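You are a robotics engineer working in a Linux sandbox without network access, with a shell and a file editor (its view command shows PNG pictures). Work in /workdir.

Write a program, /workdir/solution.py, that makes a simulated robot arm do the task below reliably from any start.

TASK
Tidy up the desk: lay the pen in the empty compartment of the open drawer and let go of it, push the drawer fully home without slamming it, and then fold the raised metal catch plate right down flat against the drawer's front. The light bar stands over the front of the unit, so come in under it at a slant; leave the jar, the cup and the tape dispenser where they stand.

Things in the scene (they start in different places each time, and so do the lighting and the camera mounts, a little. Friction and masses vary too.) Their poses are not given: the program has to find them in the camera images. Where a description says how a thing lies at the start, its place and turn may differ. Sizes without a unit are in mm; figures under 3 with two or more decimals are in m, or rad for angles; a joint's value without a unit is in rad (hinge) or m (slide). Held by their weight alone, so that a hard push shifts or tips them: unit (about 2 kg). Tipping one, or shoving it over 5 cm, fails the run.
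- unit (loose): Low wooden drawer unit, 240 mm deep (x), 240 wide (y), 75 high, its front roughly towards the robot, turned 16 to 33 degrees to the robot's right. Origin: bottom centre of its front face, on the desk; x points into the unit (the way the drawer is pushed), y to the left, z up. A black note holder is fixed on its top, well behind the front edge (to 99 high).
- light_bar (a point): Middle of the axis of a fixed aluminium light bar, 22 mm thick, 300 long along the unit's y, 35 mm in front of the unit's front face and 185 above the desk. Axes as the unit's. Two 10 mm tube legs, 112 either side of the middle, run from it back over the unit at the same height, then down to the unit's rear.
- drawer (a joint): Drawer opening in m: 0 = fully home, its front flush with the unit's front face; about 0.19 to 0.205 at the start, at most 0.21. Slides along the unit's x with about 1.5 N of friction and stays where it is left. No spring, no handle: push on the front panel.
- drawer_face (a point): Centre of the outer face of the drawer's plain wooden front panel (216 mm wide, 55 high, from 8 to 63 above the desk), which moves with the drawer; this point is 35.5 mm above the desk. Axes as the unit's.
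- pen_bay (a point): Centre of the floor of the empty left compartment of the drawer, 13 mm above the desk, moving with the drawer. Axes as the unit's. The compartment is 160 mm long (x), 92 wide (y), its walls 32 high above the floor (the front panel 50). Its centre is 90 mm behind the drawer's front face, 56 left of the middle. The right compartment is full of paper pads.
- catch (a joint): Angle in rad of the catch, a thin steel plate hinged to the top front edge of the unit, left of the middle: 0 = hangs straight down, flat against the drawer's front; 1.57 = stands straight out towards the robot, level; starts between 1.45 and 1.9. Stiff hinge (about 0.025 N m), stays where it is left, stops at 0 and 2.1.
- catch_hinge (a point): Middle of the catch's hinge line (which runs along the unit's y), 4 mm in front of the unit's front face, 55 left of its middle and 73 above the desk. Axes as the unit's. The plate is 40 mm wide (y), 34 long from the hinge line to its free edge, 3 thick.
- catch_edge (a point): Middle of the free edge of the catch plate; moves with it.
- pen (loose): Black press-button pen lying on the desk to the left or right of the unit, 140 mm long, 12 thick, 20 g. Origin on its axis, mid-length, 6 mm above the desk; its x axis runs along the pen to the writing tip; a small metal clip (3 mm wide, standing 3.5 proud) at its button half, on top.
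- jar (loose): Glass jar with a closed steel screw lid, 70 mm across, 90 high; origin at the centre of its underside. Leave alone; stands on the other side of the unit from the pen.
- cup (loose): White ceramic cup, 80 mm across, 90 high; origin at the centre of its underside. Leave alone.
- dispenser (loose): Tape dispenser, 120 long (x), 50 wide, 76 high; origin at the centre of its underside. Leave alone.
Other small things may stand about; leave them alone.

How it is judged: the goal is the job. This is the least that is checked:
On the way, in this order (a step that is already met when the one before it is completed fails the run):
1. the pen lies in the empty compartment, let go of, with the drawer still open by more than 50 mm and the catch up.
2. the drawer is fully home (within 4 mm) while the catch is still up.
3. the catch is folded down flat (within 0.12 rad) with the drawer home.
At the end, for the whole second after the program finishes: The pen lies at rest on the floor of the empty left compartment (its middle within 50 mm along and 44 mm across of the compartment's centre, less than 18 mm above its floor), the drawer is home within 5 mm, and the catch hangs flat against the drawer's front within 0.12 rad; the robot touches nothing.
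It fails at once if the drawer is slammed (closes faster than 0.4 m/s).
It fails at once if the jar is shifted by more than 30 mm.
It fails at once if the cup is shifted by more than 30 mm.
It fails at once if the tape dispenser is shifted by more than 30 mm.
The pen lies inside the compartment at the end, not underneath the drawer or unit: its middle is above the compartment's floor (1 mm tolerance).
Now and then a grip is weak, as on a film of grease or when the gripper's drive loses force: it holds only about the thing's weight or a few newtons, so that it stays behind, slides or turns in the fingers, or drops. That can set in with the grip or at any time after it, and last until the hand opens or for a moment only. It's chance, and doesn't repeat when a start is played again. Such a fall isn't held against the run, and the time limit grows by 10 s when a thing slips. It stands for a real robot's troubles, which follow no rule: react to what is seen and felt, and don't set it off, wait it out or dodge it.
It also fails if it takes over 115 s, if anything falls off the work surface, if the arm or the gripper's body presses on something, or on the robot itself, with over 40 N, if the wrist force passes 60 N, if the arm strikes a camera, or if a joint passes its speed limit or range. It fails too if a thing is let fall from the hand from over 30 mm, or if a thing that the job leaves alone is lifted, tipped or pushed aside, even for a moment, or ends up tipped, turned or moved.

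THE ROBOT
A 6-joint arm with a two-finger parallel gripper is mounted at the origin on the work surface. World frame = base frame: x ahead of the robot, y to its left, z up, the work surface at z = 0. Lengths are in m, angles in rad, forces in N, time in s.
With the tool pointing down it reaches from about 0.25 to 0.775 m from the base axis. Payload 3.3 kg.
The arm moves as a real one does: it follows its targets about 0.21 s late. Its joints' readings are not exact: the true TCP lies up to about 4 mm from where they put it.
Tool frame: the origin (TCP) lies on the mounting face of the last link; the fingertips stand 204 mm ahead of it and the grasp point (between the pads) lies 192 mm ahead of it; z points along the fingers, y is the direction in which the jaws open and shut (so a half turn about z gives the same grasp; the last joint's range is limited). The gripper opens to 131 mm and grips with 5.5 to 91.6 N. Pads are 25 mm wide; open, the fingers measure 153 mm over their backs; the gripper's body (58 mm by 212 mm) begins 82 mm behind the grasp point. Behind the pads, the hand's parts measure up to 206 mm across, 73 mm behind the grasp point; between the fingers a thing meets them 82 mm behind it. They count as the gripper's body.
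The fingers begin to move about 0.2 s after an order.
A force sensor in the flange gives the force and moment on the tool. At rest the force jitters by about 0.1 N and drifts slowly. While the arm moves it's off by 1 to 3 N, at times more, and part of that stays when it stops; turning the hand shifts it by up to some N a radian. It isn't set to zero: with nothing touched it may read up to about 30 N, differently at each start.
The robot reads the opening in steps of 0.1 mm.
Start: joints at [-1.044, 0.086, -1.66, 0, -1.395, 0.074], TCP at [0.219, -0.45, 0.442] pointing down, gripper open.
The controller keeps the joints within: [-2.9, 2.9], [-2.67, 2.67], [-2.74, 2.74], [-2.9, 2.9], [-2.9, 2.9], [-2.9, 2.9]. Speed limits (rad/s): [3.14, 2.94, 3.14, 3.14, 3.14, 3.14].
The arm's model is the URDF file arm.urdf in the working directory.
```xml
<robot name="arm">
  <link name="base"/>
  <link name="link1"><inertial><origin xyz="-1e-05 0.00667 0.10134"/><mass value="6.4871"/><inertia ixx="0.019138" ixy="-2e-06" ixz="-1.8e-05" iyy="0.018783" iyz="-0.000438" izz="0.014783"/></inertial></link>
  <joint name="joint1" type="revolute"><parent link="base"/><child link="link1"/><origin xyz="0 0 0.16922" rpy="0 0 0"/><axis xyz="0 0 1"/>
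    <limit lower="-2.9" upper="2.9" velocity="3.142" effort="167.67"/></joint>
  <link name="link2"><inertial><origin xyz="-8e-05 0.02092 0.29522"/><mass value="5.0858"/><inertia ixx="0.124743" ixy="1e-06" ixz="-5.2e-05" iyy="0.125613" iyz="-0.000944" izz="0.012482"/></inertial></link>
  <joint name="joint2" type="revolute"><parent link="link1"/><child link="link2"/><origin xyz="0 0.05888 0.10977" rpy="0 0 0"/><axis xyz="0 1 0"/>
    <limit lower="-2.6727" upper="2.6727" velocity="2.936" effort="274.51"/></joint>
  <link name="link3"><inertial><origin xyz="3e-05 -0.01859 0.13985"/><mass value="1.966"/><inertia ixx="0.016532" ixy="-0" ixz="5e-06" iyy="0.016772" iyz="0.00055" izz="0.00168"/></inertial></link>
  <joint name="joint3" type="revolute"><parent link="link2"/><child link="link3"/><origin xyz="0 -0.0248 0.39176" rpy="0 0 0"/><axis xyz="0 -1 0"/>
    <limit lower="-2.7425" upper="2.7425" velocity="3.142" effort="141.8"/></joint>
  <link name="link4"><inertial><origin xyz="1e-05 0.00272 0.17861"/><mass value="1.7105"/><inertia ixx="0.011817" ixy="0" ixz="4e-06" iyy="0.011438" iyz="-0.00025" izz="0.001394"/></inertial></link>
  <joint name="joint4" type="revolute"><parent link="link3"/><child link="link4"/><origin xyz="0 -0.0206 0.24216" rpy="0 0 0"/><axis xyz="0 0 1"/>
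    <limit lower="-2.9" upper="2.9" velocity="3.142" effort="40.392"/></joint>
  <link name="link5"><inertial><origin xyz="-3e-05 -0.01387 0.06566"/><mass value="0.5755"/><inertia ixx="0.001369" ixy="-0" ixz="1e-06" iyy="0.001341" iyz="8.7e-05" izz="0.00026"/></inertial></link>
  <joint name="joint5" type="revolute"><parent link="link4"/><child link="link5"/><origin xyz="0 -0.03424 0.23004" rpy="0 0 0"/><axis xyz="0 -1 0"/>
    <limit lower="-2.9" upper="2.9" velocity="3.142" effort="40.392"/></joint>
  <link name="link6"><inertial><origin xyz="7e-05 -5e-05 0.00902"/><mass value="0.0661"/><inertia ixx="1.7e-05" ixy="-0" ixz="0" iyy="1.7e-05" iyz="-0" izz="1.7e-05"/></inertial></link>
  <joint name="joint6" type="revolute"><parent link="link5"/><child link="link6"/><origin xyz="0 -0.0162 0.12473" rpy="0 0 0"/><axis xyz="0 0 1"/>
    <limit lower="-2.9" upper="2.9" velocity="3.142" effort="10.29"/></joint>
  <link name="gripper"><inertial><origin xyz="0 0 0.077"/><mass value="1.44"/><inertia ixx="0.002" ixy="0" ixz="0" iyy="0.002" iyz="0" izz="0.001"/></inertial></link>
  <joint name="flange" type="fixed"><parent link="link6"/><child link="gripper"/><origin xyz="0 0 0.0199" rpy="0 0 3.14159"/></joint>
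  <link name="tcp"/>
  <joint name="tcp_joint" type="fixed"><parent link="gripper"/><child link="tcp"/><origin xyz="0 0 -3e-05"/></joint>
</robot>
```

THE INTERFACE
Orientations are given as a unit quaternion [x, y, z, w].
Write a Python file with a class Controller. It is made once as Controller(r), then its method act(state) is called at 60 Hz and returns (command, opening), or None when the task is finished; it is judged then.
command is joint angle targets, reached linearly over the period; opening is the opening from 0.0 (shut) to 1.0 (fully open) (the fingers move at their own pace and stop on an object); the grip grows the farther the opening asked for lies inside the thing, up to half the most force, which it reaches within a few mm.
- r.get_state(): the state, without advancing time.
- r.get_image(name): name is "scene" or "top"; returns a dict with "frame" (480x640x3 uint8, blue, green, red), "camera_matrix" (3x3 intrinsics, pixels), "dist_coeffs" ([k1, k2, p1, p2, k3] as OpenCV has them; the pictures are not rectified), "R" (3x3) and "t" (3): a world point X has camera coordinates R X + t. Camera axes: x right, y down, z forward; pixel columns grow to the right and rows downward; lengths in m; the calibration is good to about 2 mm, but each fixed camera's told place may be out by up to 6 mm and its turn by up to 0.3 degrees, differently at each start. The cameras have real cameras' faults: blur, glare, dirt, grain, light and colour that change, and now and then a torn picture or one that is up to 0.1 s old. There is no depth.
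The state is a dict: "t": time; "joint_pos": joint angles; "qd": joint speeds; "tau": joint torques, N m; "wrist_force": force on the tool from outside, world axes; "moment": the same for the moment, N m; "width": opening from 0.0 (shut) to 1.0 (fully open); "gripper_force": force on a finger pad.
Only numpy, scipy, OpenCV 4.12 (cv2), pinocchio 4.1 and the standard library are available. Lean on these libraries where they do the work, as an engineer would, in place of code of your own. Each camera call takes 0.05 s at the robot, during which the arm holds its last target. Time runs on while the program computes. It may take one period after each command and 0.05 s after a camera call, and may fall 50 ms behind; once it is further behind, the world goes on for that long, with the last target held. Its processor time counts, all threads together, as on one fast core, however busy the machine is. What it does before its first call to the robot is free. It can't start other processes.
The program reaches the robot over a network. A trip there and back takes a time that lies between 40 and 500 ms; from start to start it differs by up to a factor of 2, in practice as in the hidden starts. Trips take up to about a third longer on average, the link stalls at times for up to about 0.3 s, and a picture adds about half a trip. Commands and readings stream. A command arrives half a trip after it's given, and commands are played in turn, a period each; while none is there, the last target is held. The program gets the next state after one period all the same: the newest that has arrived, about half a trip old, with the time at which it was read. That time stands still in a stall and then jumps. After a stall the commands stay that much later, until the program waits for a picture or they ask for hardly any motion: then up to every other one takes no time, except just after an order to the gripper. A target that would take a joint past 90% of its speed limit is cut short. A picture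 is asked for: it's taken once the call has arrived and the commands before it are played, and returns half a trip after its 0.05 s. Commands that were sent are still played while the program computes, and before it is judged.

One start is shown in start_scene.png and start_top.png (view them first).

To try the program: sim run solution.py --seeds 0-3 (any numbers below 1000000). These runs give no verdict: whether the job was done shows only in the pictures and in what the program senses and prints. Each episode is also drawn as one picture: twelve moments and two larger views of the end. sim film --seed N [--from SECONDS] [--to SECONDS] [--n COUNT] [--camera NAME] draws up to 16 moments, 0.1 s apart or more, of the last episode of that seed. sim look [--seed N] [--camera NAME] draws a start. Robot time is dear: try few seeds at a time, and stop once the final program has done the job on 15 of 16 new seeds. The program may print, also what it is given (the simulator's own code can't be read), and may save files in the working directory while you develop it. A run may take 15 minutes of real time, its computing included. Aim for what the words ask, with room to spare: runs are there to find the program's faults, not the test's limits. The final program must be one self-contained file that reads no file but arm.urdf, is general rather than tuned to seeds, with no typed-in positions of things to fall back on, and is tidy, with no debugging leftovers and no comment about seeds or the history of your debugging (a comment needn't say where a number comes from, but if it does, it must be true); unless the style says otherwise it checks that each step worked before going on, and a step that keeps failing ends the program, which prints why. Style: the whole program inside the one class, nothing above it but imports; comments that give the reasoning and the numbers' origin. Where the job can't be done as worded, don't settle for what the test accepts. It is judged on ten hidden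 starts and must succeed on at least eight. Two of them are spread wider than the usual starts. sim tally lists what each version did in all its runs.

```bash
cd /workdir; ls -la; sim --help; nproc; python3 -V
```

View /workdir/start_scene.png

View /workdir/start_top.png

```text
total 688
drwxr-xr-x  3 agent agent   4096 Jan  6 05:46 .
drwxr-xr-x 23 root  root    4096 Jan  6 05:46 ..
-rw-r--r--  1 agent agent   3050 Jan  1  1970 arm.urdf
drwxr-xr-x  2 agent agent   4096 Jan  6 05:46 pics
-rw-r--r--  1 agent agent 314276 Jan  1  1970 start_scene.png
-rw-r--r--  1 agent agent 368919 Jan  1  1970 start_top.png
usage: sim [-h] {run,look,film,tally} ...

positional arguments:
  {run,look,film,tally}

options:
  -h, --help            show this help message and exit
4
Python 3.13.15
```

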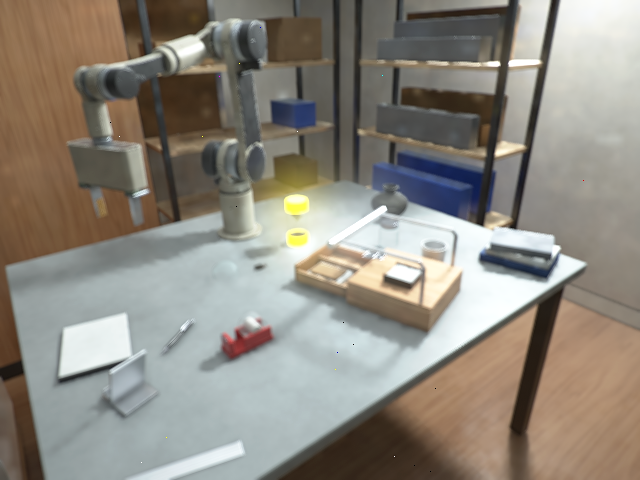

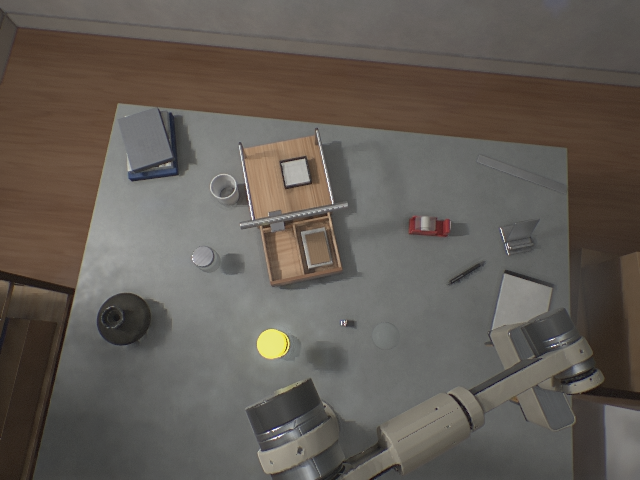

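```bash
cd /workdir; for c in run look film tally; do sim $c --help; done; ls pics; cat arm.urdf | head -5; python3 -c "import cv2,scipy,pinocchio,numpy;print(cv2.__version__,scipy.__version__,numpy.__version__)"; pip list 2>/dev/null
```

```text
usage: sim run [-h] [--seeds SEEDS] [--film] program

positional arguments:
  program

options:
  -h, --help     show this help message and exit
  --seeds SEEDS
  --film
usage: sim look [-h] [--seed SEED] [--camera CAMERA]

options:
  -h, --help       show this help message and exit
  --seed SEED
  --camera CAMERA
usage: sim film [-h] [--seed SEED] [--from START] [--to STOP] [--n N]
                [--camera CAMERA]

options:
  -h, --help       show this help message and exit
  --seed SEED
  --from START
  --to STOP
  --n N
  --camera CAMERA
usage: sim tally [-h] [program]

positional arguments:
  program

options:
  -h, --help  show this help message and exit
<robot name="arm">
  <link name="base"/>
  <link name="link1"><inertial><origin xyz="-1e-05 0.00667 0.10134"/><mass value="6.4871"/><inertia ixx="0.019138" ixy="-2e-06" ixz="-1.8e-05" iyy="0.018783" iyz="-0.000438" izz="0.014783"/></inertial></link>
  <joint name="joint1" type="revolute"><parent link="base"/><child link="link1"/><origin xyz="0 0 0.16922" rpy="0 0 0"/><axis xyz="0 0 1"/>
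    <limit lower="-2.9" upper="2.9" velocity="3.142" effort="167.67"/></joint>
4.12.0 1.16.1 2.3.5
```

```bash
cd /workdir; time sim look --seed 1 --camera top; sim look --seed 1 --camera scene; sim look --seed 2; ls pics
```

```text
picture: /workdir/pics/look_1.png
picture: /workdir/pics/look_2.png
picture: /workdir/pics/look_3.png
look_1.png
look_2.png
look_3.png

real	0m2.993s
user	0m0.027s
sys	0m0.004s
```

View /workdir/pics/look_1.png

View /workdir/pics/look_2.png

View /workdir/pics/look_3.png

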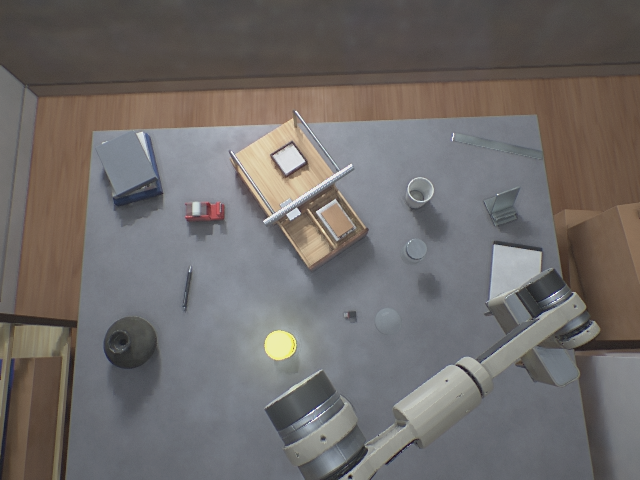

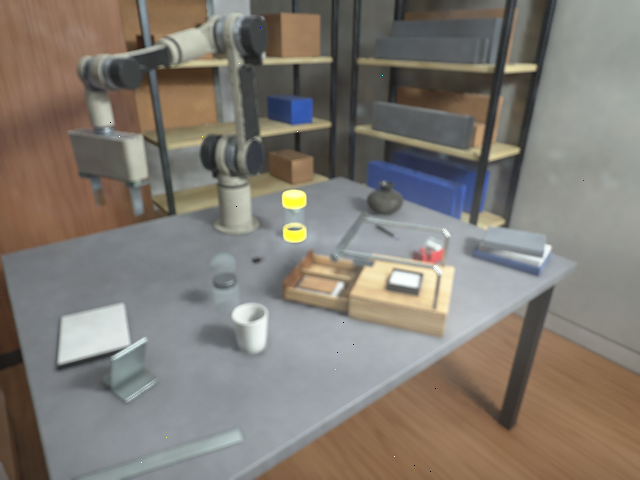

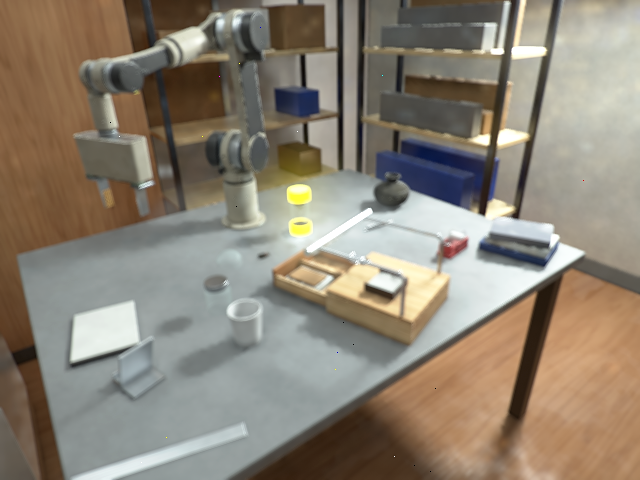

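```bash
cd /workdir; mkdir -p data; cat > cap.py <<'E'
import numpy as np, pickle, os, time
class Controller:
    def __init__(s,r):
        s.r=r
    def act(s,st):
        out={'st':st,'top':[],'scene':[]}
        for i in range(3):
            for n in('top','scene'):
                out[n].append(s.r.get_image(n))
        t=s.r.get_state()['t']
        k=len(os.listdir('data'))
        pickle.dump(out,open('data/c%03d_%d.pkl'%(k,int(abs(out['top'][0]['t'][0])*1e6)),'wb'))
        print(k,t,st)
        for n in('top','scene'):
            d=out[n][0];print(n,d['camera_matrix'].ravel(),d['dist_coeffs'],-np.array(d['R']).T@d['t'],np.array(d['R'])[2])
        return None
E
time sim run cap.py --seeds 0-3; ls data pics
```

```text
seed 0: ran (3.43 s)
  peaks (forces smoothed over 0.04 s; joint_speed as a share of its limit): {'wrist_N': 0.02, 'joint_speed': 0.0}
  printed:
    3 2.025 {'t': 0.0, 'joint_pos': array([-1.04402621e+00,  8.64794187e-02, -1.66074204e+00,  1.21082577e-04,
           -1.39520223e+00,  7.39319175e-02]), 'qd': array([ 1.17036549e-03, -8.21230783e-04, -2.11606998e-03, -1.15087033e-03,
           -3.10884478e-03, -6.52004911e-05]), 'tau': array([ 7.27840390e-03, -2.83863704e+01,  1.91222401e+01, -9.66792216e-01,
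            1.45542071e-02,  4.21449740e-03]), 'wrist_force': array([  8.89430087,  16.75287233, -28.03924544]), 'moment': array([ 0.52581912, -0.03480255,  0.14693832]), 'gripper_force': 0.0, 'width': 0.9998932764140877}
    top [459.13333333   0.         319.5          0.         459.13333333
     239.5          0.           0.           1.        ] [-0.  0.  0.  0.  0.] [ 0.23547729 -0.00204612  1.39359498] [ 0.21456872 -0.00269037 -0.97670519]
    scene [427.825   0.    318.41    0.    427.825 239.84    0.      0.      1.   ] [0. 0. 0. 0. 0.] [ 1.40740003 -0.66935588  0.69783808] [-0.71358004  0.53563623 -0.45154996]
seed 1: ran (3.6 s)
  peaks (forces smoothed over 0.04 s; joint_speed as a share of its limit): {'wrist_N': 0.02, 'joint_speed': 0.0}
  printed:
    1 2.1917 {'t': 0.0, 'joint_pos': array([-1.04399442e+00,  8.65085497e-02, -1.66078637e+00,  8.94424019e-05,
           -1.39519325e+00,  7.40159950e-02]), 'qd': array([-0.00061269,  0.0004357 , -0.00173578, -0.00018506,  0.00185284,
            0.0021846 ]), 'tau': array([ 9.58332019e-03, -2.84003082e+01,  1.91275007e+01, -9.65213743e-01,
            2.62995475e-02,  9.86091192e-03]), 'wrist_force': array([  2.40030125, -16.2148248 ,  -7.23687721]), 'moment': array([ 0.04589497,  0.01407441, -0.00266129]), 'gripper_force': 0.0, 'width': 0.9998932764140877}
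    top [459.13333333   0.         319.5          0.         459.13333333
     239.5          0.           0.           1.        ] [-0.  0.  0.  0.  0.] [0.21797126 0.00852643 1.41465437] [ 0.22125129  0.00124489 -0.97521604]
    scene [427.825   0.    318.41    0.    427.825 239.84    0.      0.      1.   ] [0. 0. 0. 0. 0.] [ 1.41019345 -0.69076964  0.65946351] [-0.71353929  0.55637691 -0.42580092]
seed 2: ran (3.19 s)
  peaks (forces smoothed over 0.04 s; joint_speed as a share of its limit): {'wrist_N': 0.02, 'joint_speed': 0.0}
  printed:
    0 1.8083 {'t': 0.0, 'joint_pos': array([-1.04395164e+00,  8.65096377e-02, -1.66076592e+00,  1.18118381e-04,
           -1.39522784e+00,  7.40414964e-02]), 'qd': array([-0.00093423, -0.00117415,  0.00210572,  0.00085256,  0.00060346,
           -0.00196114]), 'tau': array([ 7.31658724e-03, -2.84096774e+01,  1.91218247e+01, -9.67004107e-01,
            1.55186571e-02, -7.69343172e-03]), 'wrist_force': array([ -0.66806125,  -5.97839182, -24.12741036]), 'moment': array([ 0.17745026, -0.35072879,  0.08327916]), 'gripper_force': 0.0, 'width': 0.9998932764140877}
    top [459.13333333   0.         319.5          0.         459.13333333
     239.5          0.           0.           1.        ] [-0.  0.  0.  0.  0.] [0.22940066 0.02548174 1.41996377] [ 0.21780362 -0.02168538 -0.97575167]
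    scene [427.825   0.    318.41    0.    427.825 239.84    0.      0.      1.   ] [0. 0. 0. 0. 0.] [ 1.42670835 -0.66319896  0.68360734] [-0.72440371  0.52328216 -0.44879289]
seed 3: ran (4.01 s)
  peaks (forces smoothed over 0.04 s; joint_speed as a share of its limit): {'wrist_N': 0.02, 'joint_speed': 0.0}
  printed:
    2 2.575 {'t': 0.0, 'joint_pos': array([-1.04398247e+00,  8.65039182e-02, -1.66079767e+00,  1.14506048e-04,
           -1.39515047e+00,  7.39992462e-02]), 'qd': array([-0.00135886,  0.00126946,  0.00074823,  0.00136583, -0.00146827,
           -0.00135563]), 'tau': array([-1.57945167e-03, -2.84254185e+01,  1.91194302e+01, -9.55079522e-01,
            2.05343230e-02, -1.56131762e-03]), 'wrist_force': array([7.98157802, 0.14489381, 1.09107327]), 'moment': array([-0.01391689, -0.10292869,  0.06985405]), 'gripper_force': 0.0, 'width': 0.9998932764140877}
    top [459.13333333   0.         319.5          0.         459.13333333
     239.5          0.           0.           1.        ] [-0.  0.  0.  0.  0.] [0.24243038 0.00868348 1.42087411] [ 0.19115289  0.00861091 -0.9815225 ]
    scene [427.825   0.    318.41    0.    427.825 239.84    0.      0.      1.   ] [0. 0. 0. 0. 0.] [ 1.42593218 -0.67863969  0.68488223] [-0.71843608  0.52991985 -0.45059356]
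4 run
data:
c000_41997.pkl
c001_30395.pkl
c002_9199.pkl
c003_6515.pkl

pics:
look_1.png
look_2.png
look_3.png

real	0m6.659s
user	0m0.022s
sys	0m0.007s
```

```bash
cd /workdir; rm data/*; cat > cap.py <<'E'
import numpy as np, pickle, os, time
class Controller:
    def __init__(s,r):
        s.r=r
    def act(s,st):
        out={'st':st,'top':[],'scene':[]}
        for n in('top','scene','top','scene'):
            out[n].append(s.r.get_image(n))
        key=int(abs(out['top'][0]['t'][0])*1e8)
        pickle.dump(out,open('data/k%d.pkl'%key,'wb'))
        print('KEY',key,s.r.get_state()['t'])
        return None
E
sim run cap.py --seeds 0-23 > cap.log; python3 - <<'E'
import re,os
t=open('cap.log').read()
for s,k,tt in re.findall(r'seed (\d+):.*?KEY (\d+) (\S+)',t,re.S):
    os.rename(f'data/k{k}.pkl',f'data/s{s}.pkl');print(s,tt,end='; ')
E
cat > mont.py <<'E'
import pickle,cv2,numpy as np,sys
def rect(d,z=0,x0=0.1,x1=1.05,y0=-0.6,y1=0.6,res=0.002,fr=None):
    xs=np.arange(x1,x0,-res);ys=np.arange(y1,y0,-res)
    X,Y=np.meshgrid(xs,ys,indexing='ij');P=np.stack([X,Y,X*0+z],-1)@np.array(d['R']).T+d['t']
    K=np.array(d['camera_matrix']);u=P[...,0]/P[...,2]*K[0,0]+K[0,2];v=P[...,1]/P[...,2]*K[1,1]+K[1,2]
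    return cv2.remap(d['frame'] if fr is None else fr,u.astype('f4'),v.astype('f4'),cv2.INTER_CUBIC)
if __name__=='__main__':
  for g in range(2):
    ims=[]
    for s in range(g*12,g*12+12):
        d=pickle.load(open(f'data/s{s}.pkl','rb'));im=rect(d['top'][0]);cv2.putText(im,str(s),(5,25),0,0.8,(0,0,255),2);ims.append(im)
    cv2.imwrite(f'pics/m{g}.png',np.vstack([np.hstack(ims[i:i+3]) for i in range(0,12,3)]))
E
python3 mont.py
```

View /workdir/pics/m0.png

View /workdir/pics/m1.png

```text
0 1.3; 1 1.425; 2 1.1667; 3 1.6667; 4 1.8333; 5 1.1917; 6 1.7667; 7 1.125; 8 1.5917; 9 1.4167; 10 1.625; 11 1.2; 12 1.9417; 13 1.4833; 14 1.2; 15 1.8833; 16 1.1833; 17 1.15; 18 1.9833; 19 1.3917; 20 1.35; 21 1.7167; 22 1.425; 23 1.4583;
```

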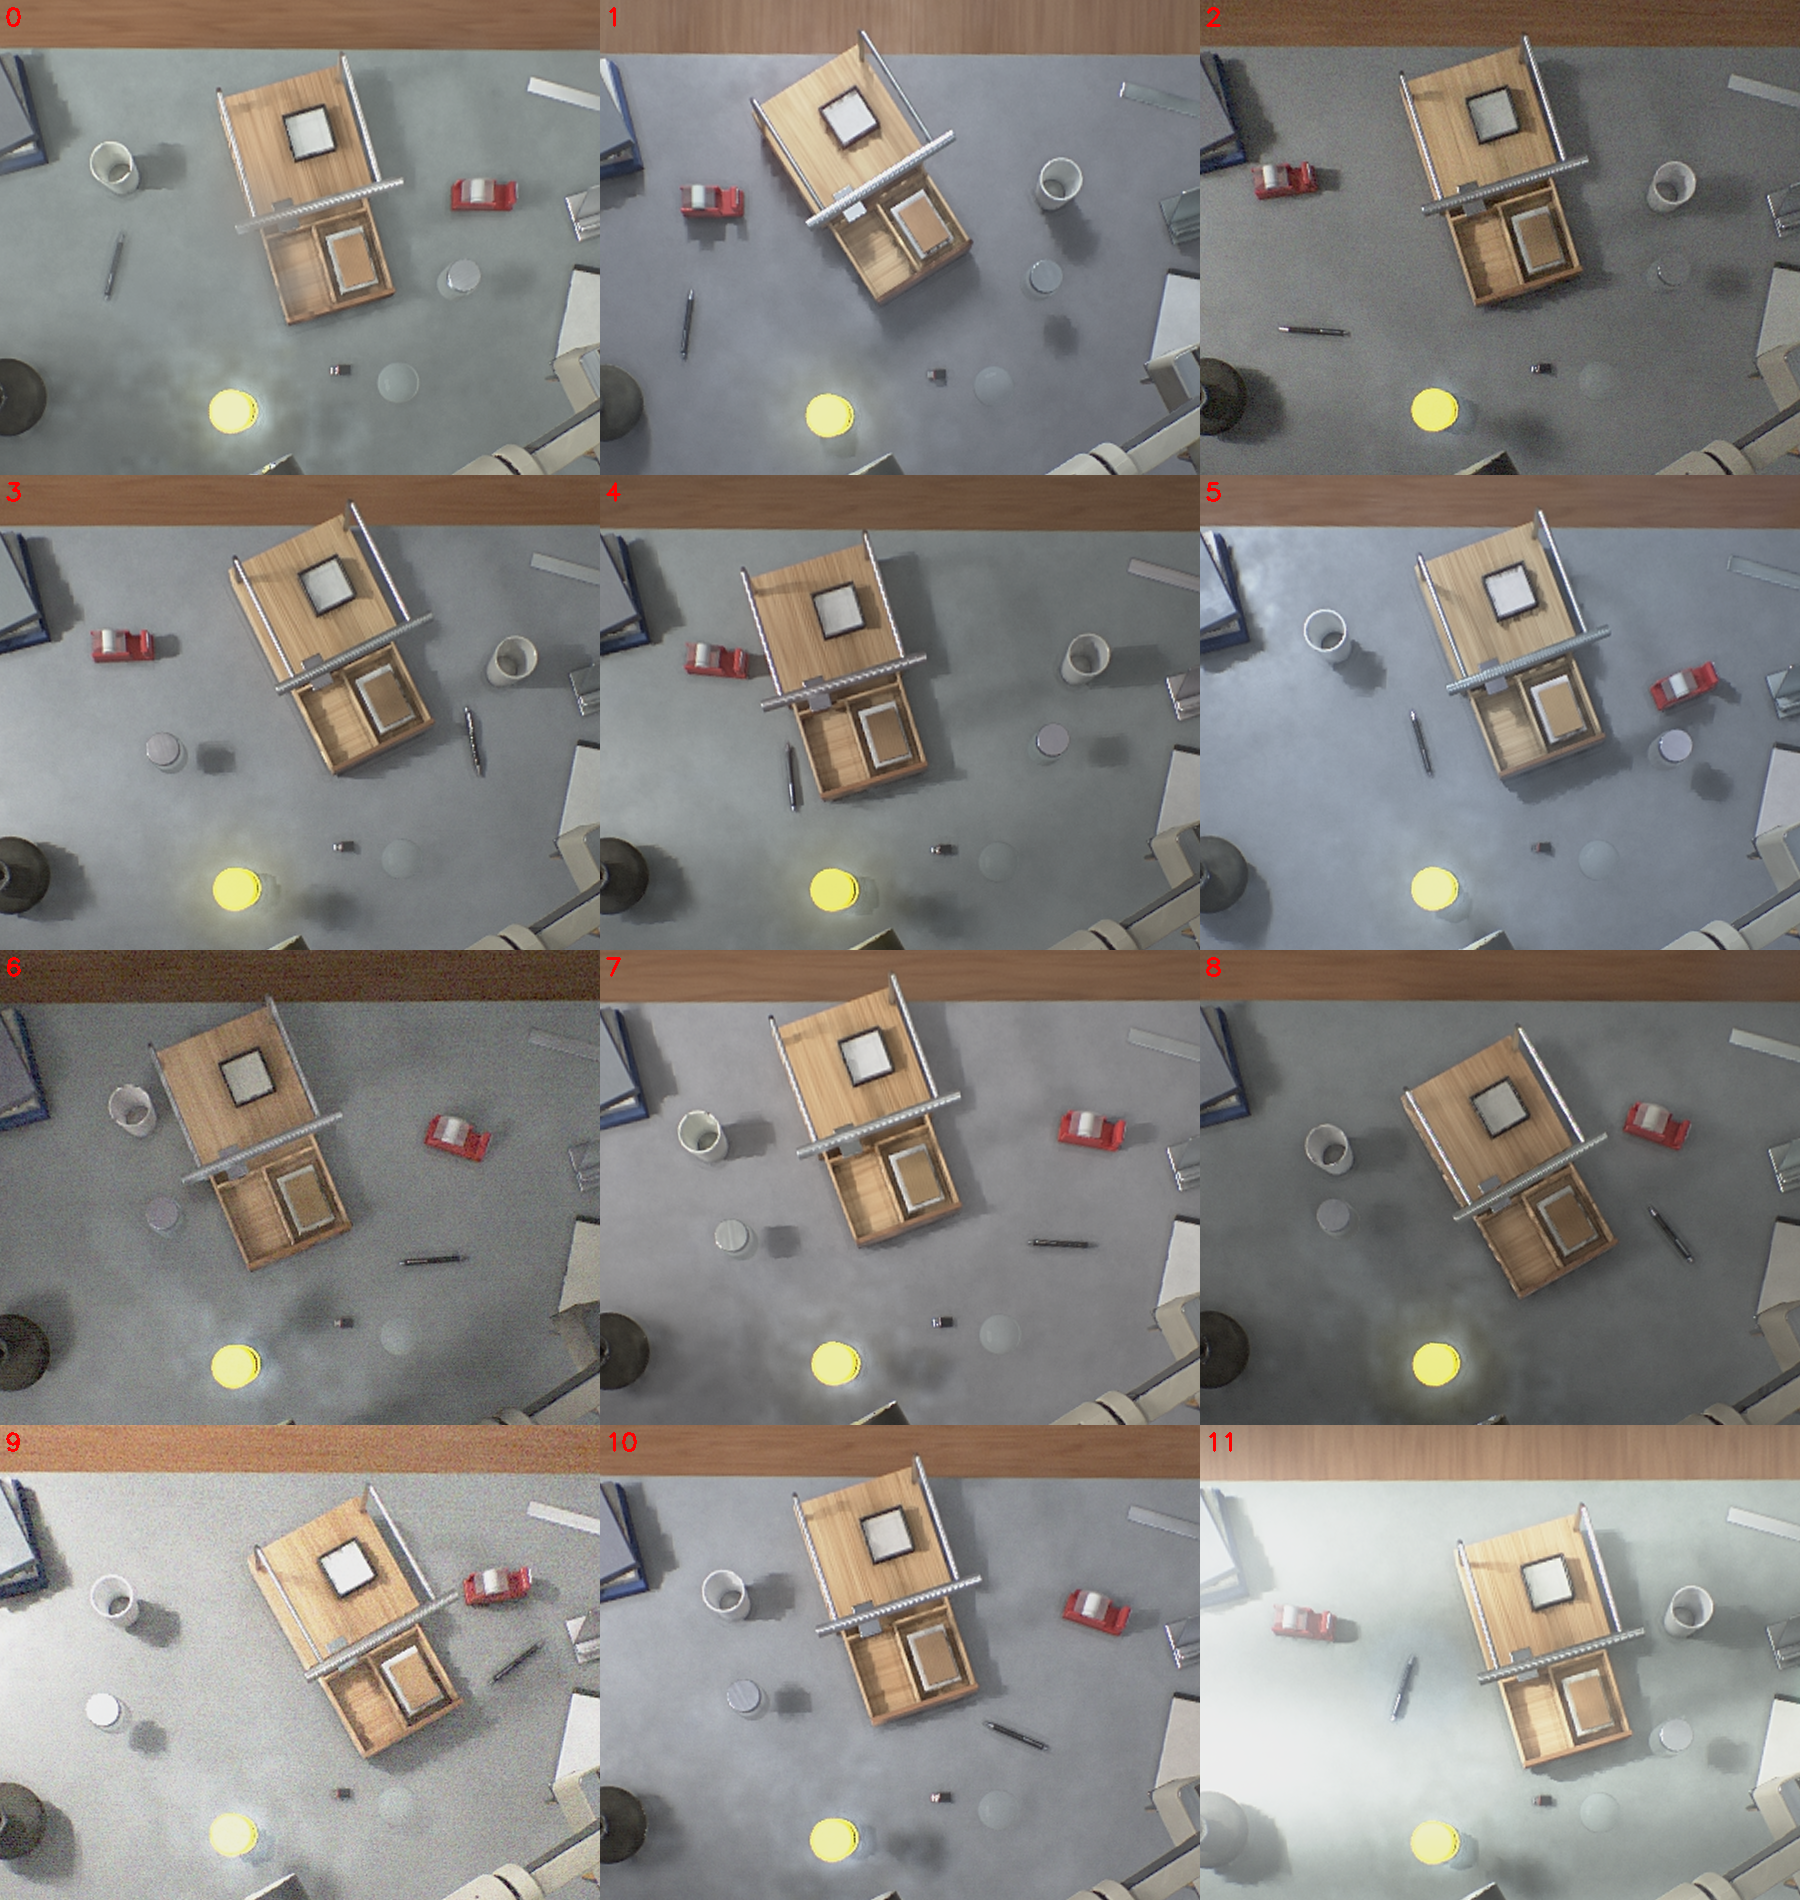

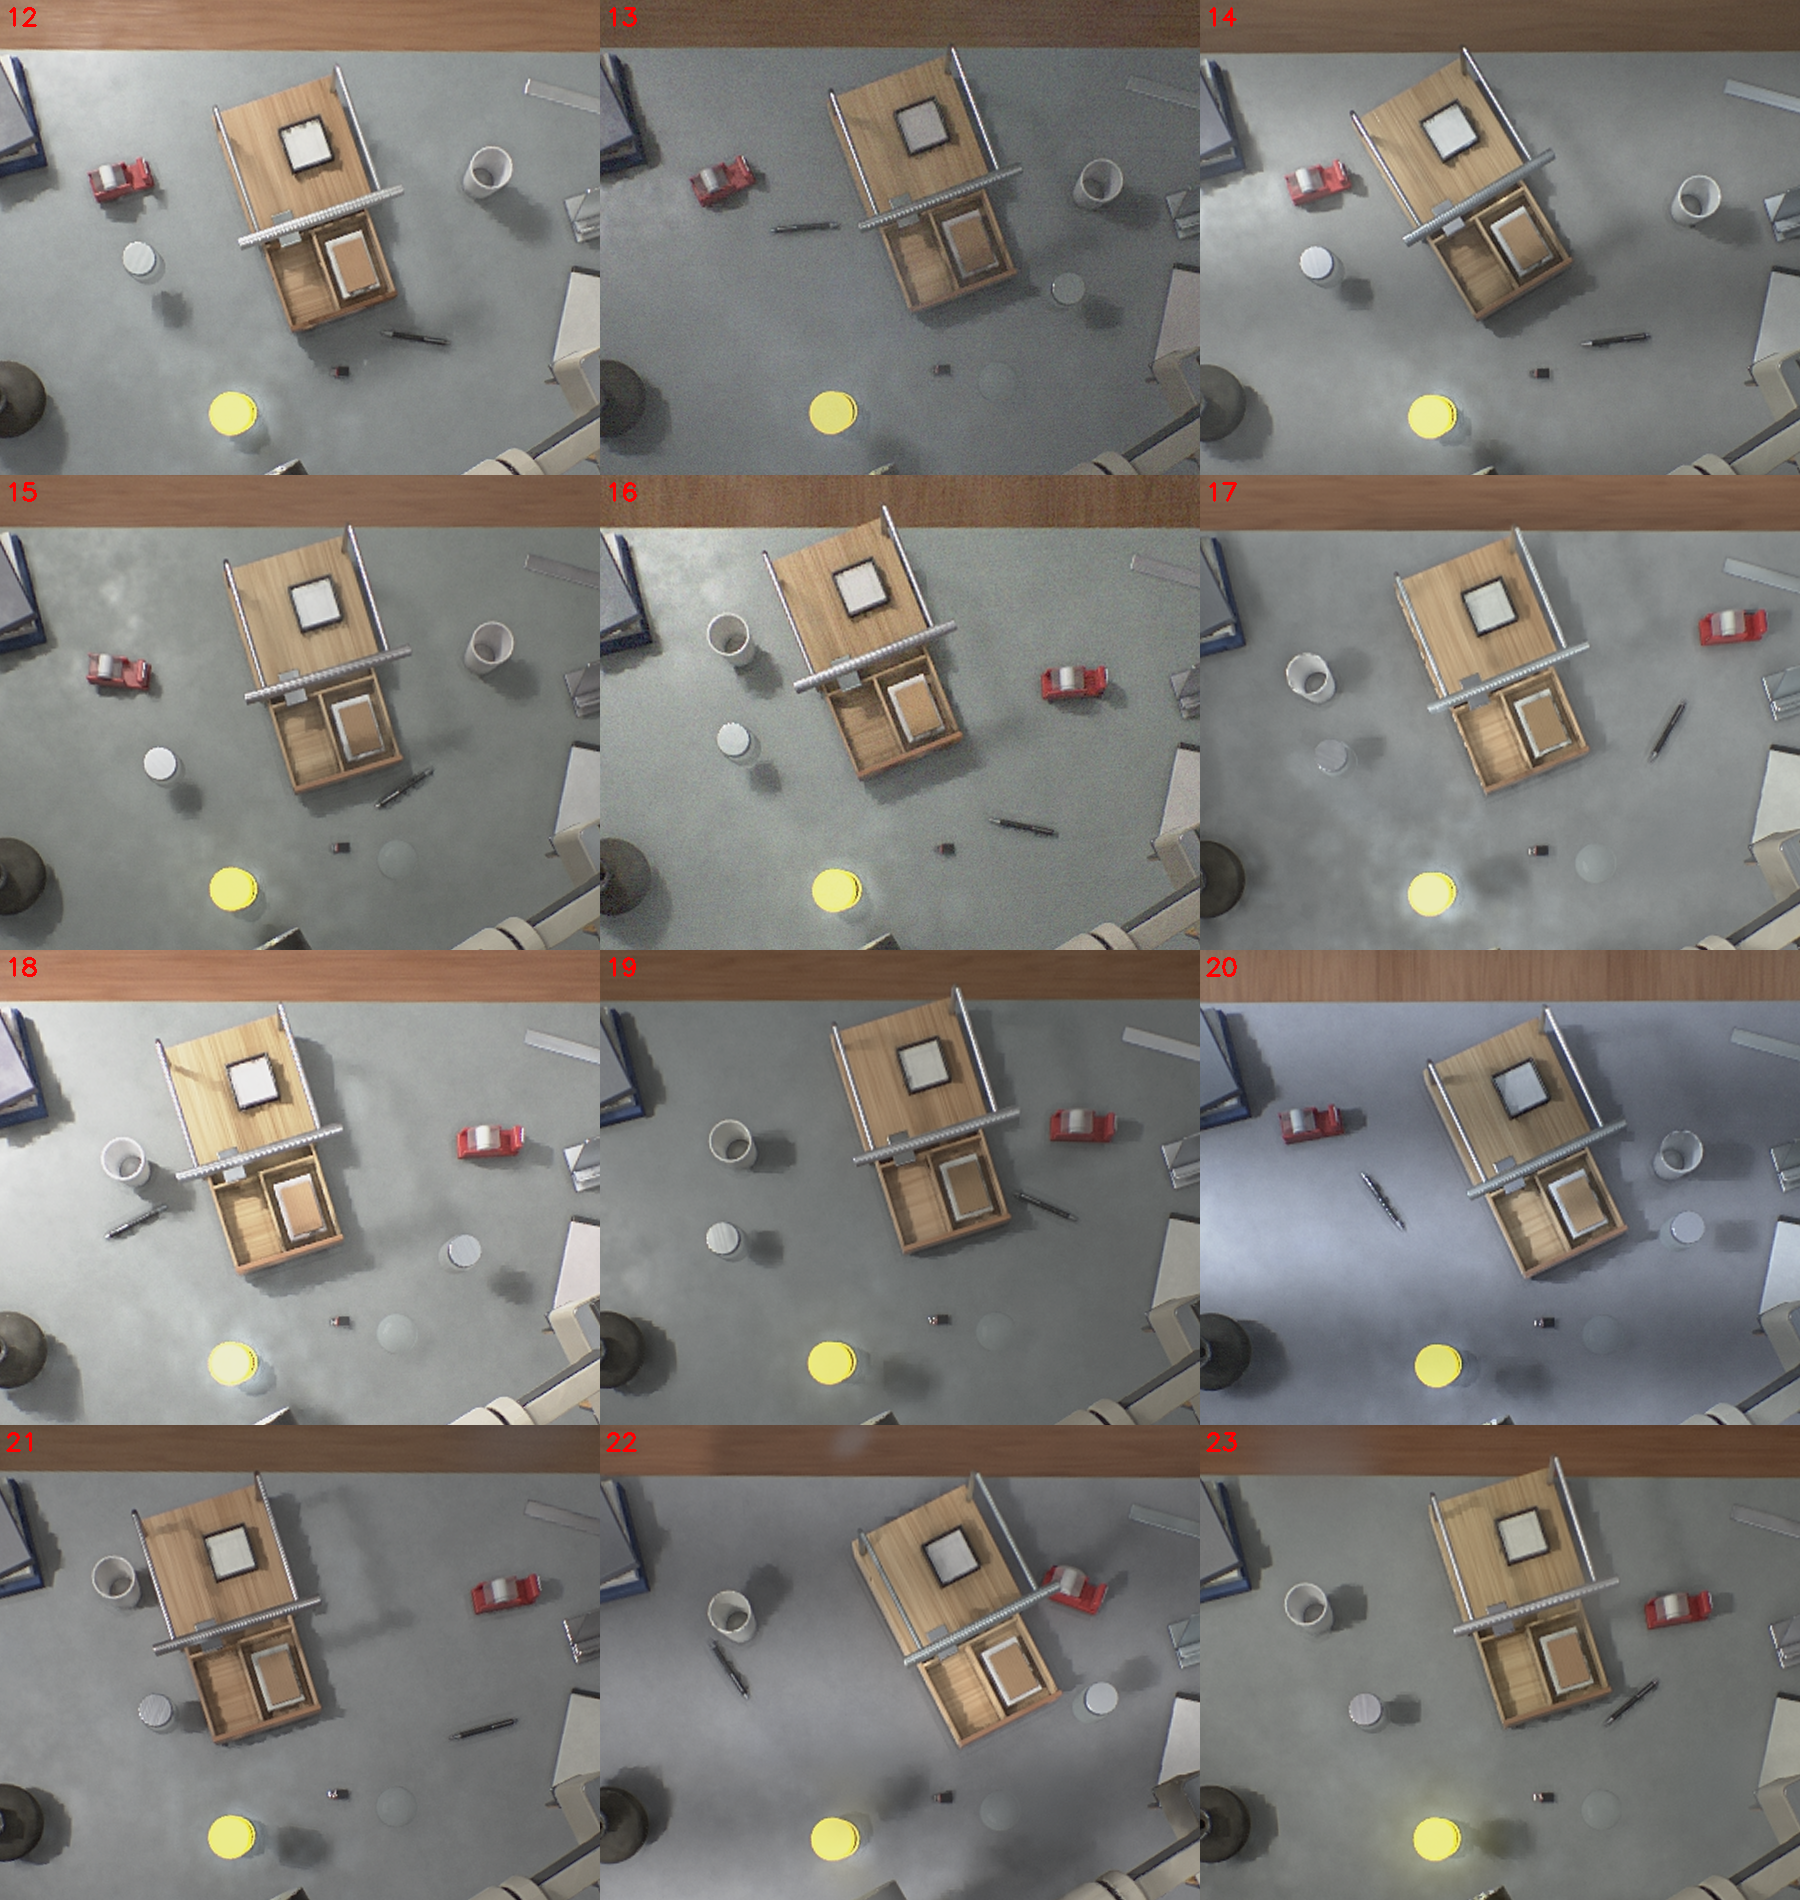

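```bash
cd /workdir; python3 - <<'E'
import pickle,cv2,numpy as np
ims=[]
for s in (7,15,4):
    d=pickle.load(open(f'data/s{s}.pkl','rb'))
    a=cv2.resize(d['top'][0]['frame'][100:320,200:420],None,fx=4,fy=4,interpolation=cv2.INTER_CUBIC)
    b=cv2.resize(d['scene'][0]['frame'][170:390,250:470],None,fx=4,fy=4,interpolation=cv2.INTER_CUBIC)
    ims.append(np.hstack([a,b]))
cv2.imwrite('pics/z.png',np.vstack(ims[:2]))
d=pickle.load(open(f'data/s7.pkl','rb'))
cv2.imwrite('pics/z2.png',cv2.resize(d['scene'][0]['frame'][0:300,40:340],None,fx=4,fy=4,interpolation=cv2.INTER_CUBIC))
E
```

View /workdir/pics/z.png

View /workdir/pics/z2.png

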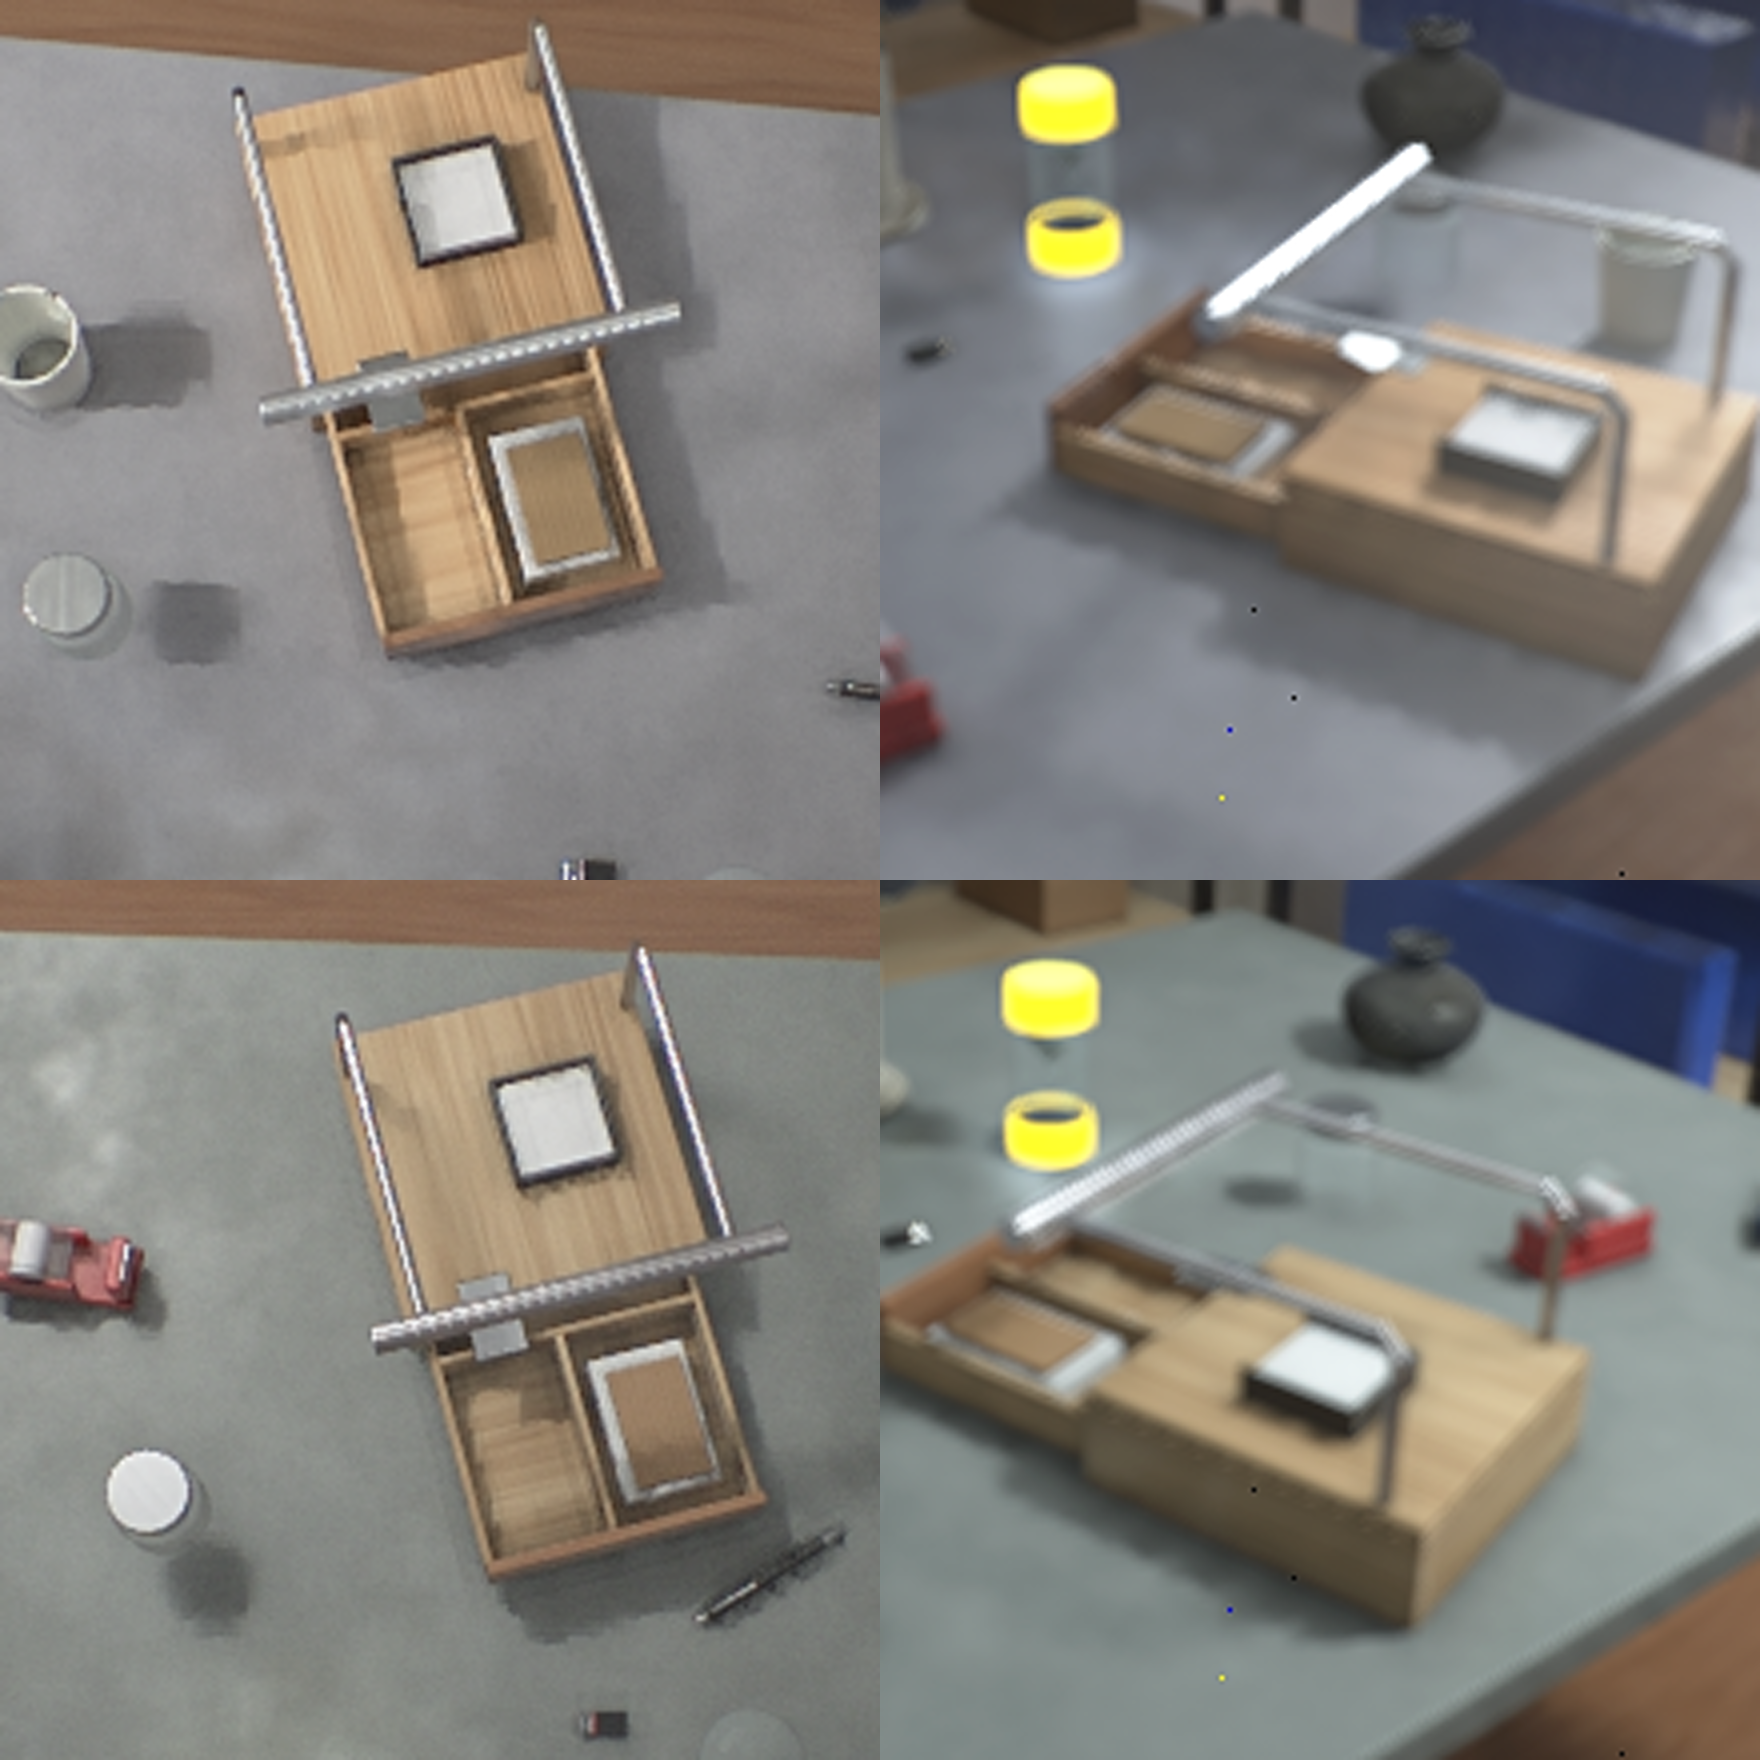

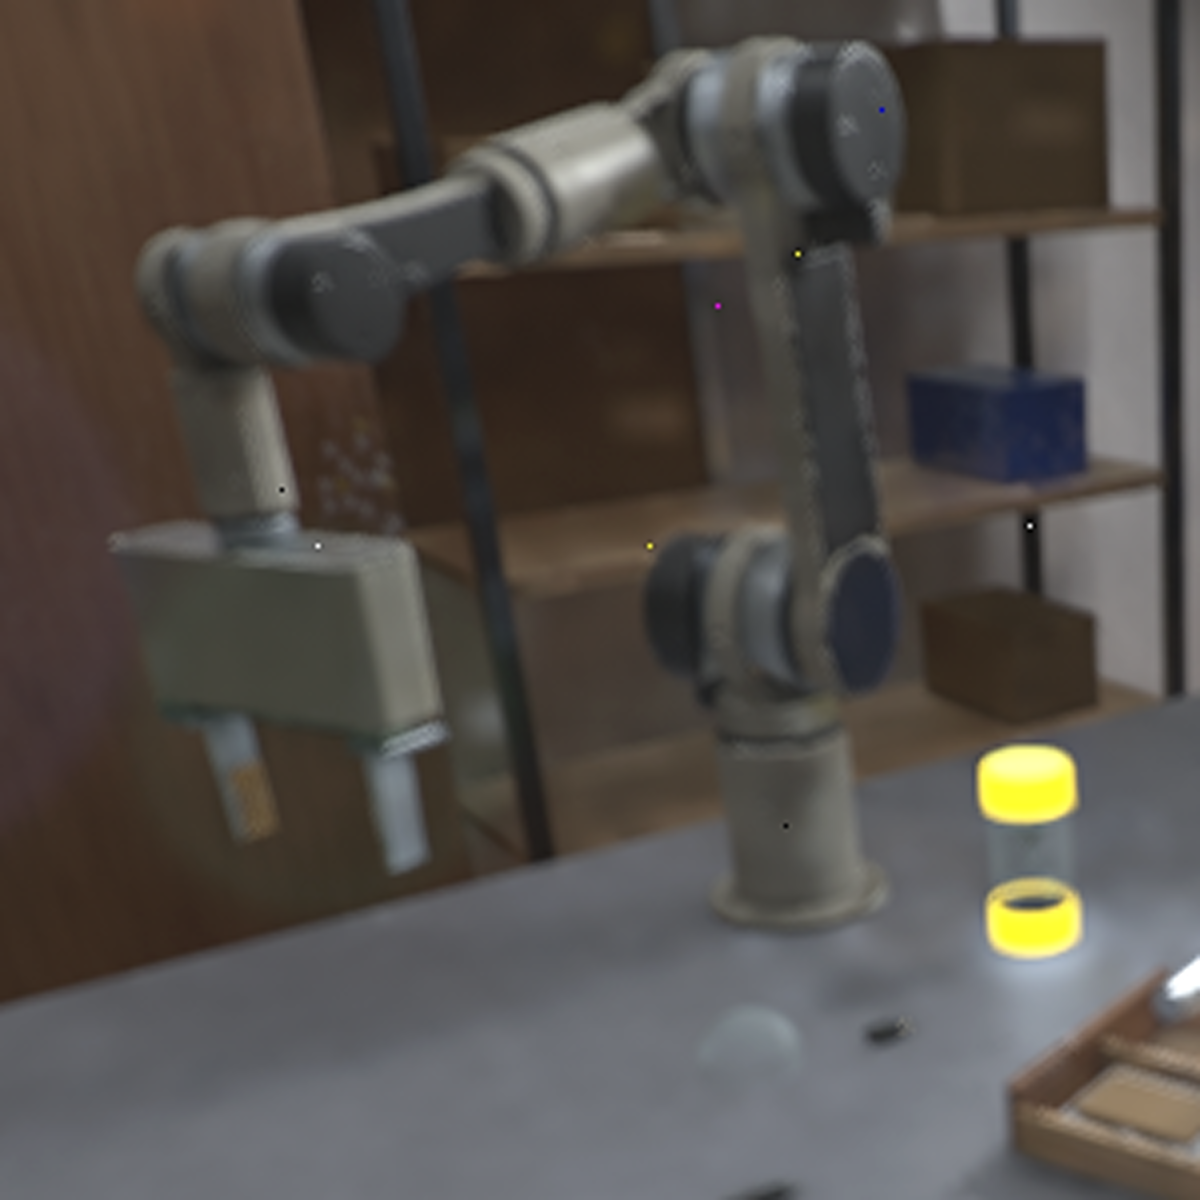

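```bash
cd /workdir; cat > kin.py <<'E'
import numpy as np, pinocchio as pin
np.set_printoptions(precision=3,suppress=True,linewidth=150)
m=pin.buildModelFromUrdf('arm.urdf');D=m.createData();F=m.getFrameId('tcp')
def fk(q):
    pin.framesForwardKinematics(m,D,q);return D.oMf[F].copy()
def rot(psi,th,sg=1):
    z=np.array([np.sin(th)*np.cos(psi),np.sin(th)*np.sin(psi),-np.cos(th)]);y=sg*np.array([-np.sin(psi),np.cos(psi),0]);return np.column_stack([np.cross(y,z),y,z])
def ik(p,R,q):
    T=pin.SE3(R,p-0.204*R[:,2])
    for i in range(100):
        e=pin.log6(fk(q).actInv(T)).vector
        if np.linalg.norm(e)<1e-6:break
        J=pin.computeFrameJacobian(m,D,q,F);dq=np.linalg.solve(J.T@J+1e-6*np.eye(6),J.T@e);q=q+dq*min(1,0.3/abs(dq).max())
    return q
q0=np.array([-1.044, 0.086, -1.66, 0, -1.395, 0.074])
if __name__=='__main__':
  print(fk(q0))
  for ux,uy,yaw in[(0.6,0.13,16),(0.68,0.13,16),(0.6,-0.1,33),(0.68,0,25),(0.58,0,16)]:
    print(ux,uy,yaw);yaw=np.radians(yaw);q=q0.copy()
    for x,th in[(-0.23,0),(-.23,10),(-.2,10),(-.15,20),(-.1,30),(-.075,35),(-.05,40),(0,45),(0,50)]:
        p=np.array([ux+x*np.cos(yaw),uy+x*np.sin(yaw),0.035]);q=ik(p,rot(yaw,np.radians(th),-1),q);print('  ',x,th,q,D.oMi[5].translation)
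E
python3 kin.py
```

```text
  R =
    0.437484    -0.899226  0.000297966
   -0.899226    -0.437484 -0.000512303
 0.000591032 -4.38148e-05           -1
  p =  0.218784 -0.449675  0.442394

0.6 0.13 16
   -0.23 0 [ 0.27   0.02  -2.204 -0.    -0.917 -0.009] [0.375 0.082 0.384]
   -0.23 10 [ 0.269 -0.13  -2.36   0.003 -0.738 -0.013] [0.316 0.066 0.378]
   -0.2 10 [ 0.269 -0.048 -2.285  0.003 -0.73  -0.012] [0.345 0.074 0.378]
   -0.15 20 [ 0.269 -0.036 -2.317  0.007 -0.512 -0.016] [0.337 0.071 0.363]
   -0.1 30 [ 0.269  0.012 -2.342  0.02  -0.264 -0.028] [0.332 0.07  0.337]
   -0.075 35 [ 0.269  0.053 -2.347  0.046 -0.131 -0.054] [0.332 0.07  0.321]
   -0.05 40 [ 0.265  0.105 -2.378 -0.224  0.04   0.213] [0.33  0.069 0.3  ]
   0 45 [ 0.27   0.221 -2.289 -0.044  0.154  0.037] [0.358 0.078 0.281]
   0 50 [ 0.269  0.245 -2.339 -0.025  0.315  0.017] [0.339 0.072 0.259]
0.68 0.13 16
   -0.23 0 [ 0.224  0.208 -1.994  0.    -0.94  -0.055] [0.455 0.082 0.384]
   -0.23 10 [ 0.216  0.078 -2.156  0.017 -0.734 -0.075] [0.397 0.066 0.379]
   -0.2 10 [ 0.22   0.148 -2.077  0.015 -0.742 -0.07 ] [0.426 0.074 0.378]
   -0.15 20 [ 0.219  0.157 -2.107  0.041 -0.529 -0.092] [0.418 0.072 0.363]
   -0.1 30 [ 0.217  0.197 -2.125  0.105 -0.298 -0.154] [0.414 0.07  0.338]
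   -0.075 35 [ 0.216  0.231 -2.121  0.202 -0.183 -0.251] [0.415 0.07  0.323]
   -0.05 40 [ 0.201  0.273 -2.089  0.547 -0.097 -0.605] [0.42  0.069 0.308]
   0 45 [ 0.135  0.369 -1.968  1.339 -0.105 -1.44 ] [0.453 0.067 0.293]
   0 50 [ 0.03   0.382 -2.045  2.209 -0.237 -2.385] [0.433 0.047 0.268]
0.6 -0.1 33
   -0.23 0 [-0.426  0.212 -1.989 -0.    -0.94  -1.002] [ 0.414 -0.211  0.384]
   -0.23 10 [-0.545  0.163 -2.039  0.206 -0.873 -1.249] [ 0.366 -0.246  0.381]
   -0.2 10 [-0.485  0.19  -2.008  0.2   -0.867 -1.185] [ 0.391 -0.229  0.381]
   -0.15 20 [-0.511  0.209 -2.003  0.432 -0.809 -1.368] [ 0.385 -0.236  0.368]
   -0.1 30 [-0.537  0.253 -1.996  0.697 -0.774 -1.593] [ 0.382 -0.242  0.345]
   -0.075 35 [-0.549  0.285 -1.991  0.84  -0.769 -1.719] [ 0.382 -0.245  0.33 ]
   -0.05 40 [-0.561  0.323 -1.984  0.986 -0.774 -1.851] [ 0.383 -0.247  0.312]
   0 45 [-0.521  0.389 -1.946  1.143 -0.764 -1.951] [ 0.405 -0.233  0.292]
   0 50 [-0.576  0.423 -1.964  1.275 -0.82  -2.116] [ 0.388 -0.248  0.27 ]
0.68 0 25
   -0.23 0 [-0.126  0.248 -1.944  0.    -0.949 -0.563] [ 0.474 -0.081  0.384]
   -0.23 10 [-0.203  0.15  -2.061  0.146 -0.795 -0.734] [ 0.421 -0.107  0.38 ]
   -0.2 10 [-0.163  0.203 -2.     0.137 -0.799 -0.688] [ 0.448 -0.094  0.38 ]
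   -0.15 20 [-0.179  0.215 -2.007  0.329 -0.657 -0.851] [ 0.442 -0.099  0.367]
   -0.1 30 [-0.201  0.254 -2.001  0.62  -0.538 -1.12 ] [ 0.44  -0.104  0.344]
   -0.075 35 [-0.216  0.285 -1.992  0.816 -0.499 -1.311] [ 0.441 -0.107  0.33 ]
   -0.05 40 [-0.236  0.324 -1.979  1.044 -0.481 -1.537] [ 0.443 -0.11   0.312]
   0 45 [-0.221  0.408 -1.912  1.266 -0.47  -1.731] [ 0.468 -0.102  0.293]
   0 50 [-0.277  0.428 -1.952  1.522 -0.525 -2.021] [ 0.449 -0.115  0.27 ]
0.58 0 16
   -0.23 0 [-0.073 -0.032 -2.256  0.    -0.918 -0.352] [ 0.36  -0.047  0.384]
   -0.23 10 [-0.142 -0.17  -2.382  0.102 -0.772 -0.489] [ 0.304 -0.064  0.38 ]
   -0.2 10 [-0.105 -0.094 -2.318  0.095 -0.758 -0.448] [ 0.332 -0.056  0.38 ]
   -0.15 20 [-0.119 -0.08  -2.332  0.245 -0.58  -0.583] [ 0.326 -0.059  0.366]
   -0.1 30 [-0.143 -0.029 -2.328  0.539 -0.411 -0.872] [ 0.324 -0.063  0.343]
   -0.075 35 [-0.169  0.013 -2.314  0.799 -0.354 -1.142] [ 0.325 -0.066  0.329]
   -0.05 40 [-0.212  0.066 -2.295  1.148 -0.339 -1.515] [ 0.328 -0.071  0.312]
   0 45 [-0.226  0.177 -2.226  1.517 -0.35  -1.887] [ 0.355 -0.07   0.292]
   0 50 [-0.304  0.206 -2.277  1.832 -0.452 -2.261] [ 0.334 -0.081  0.269]
```

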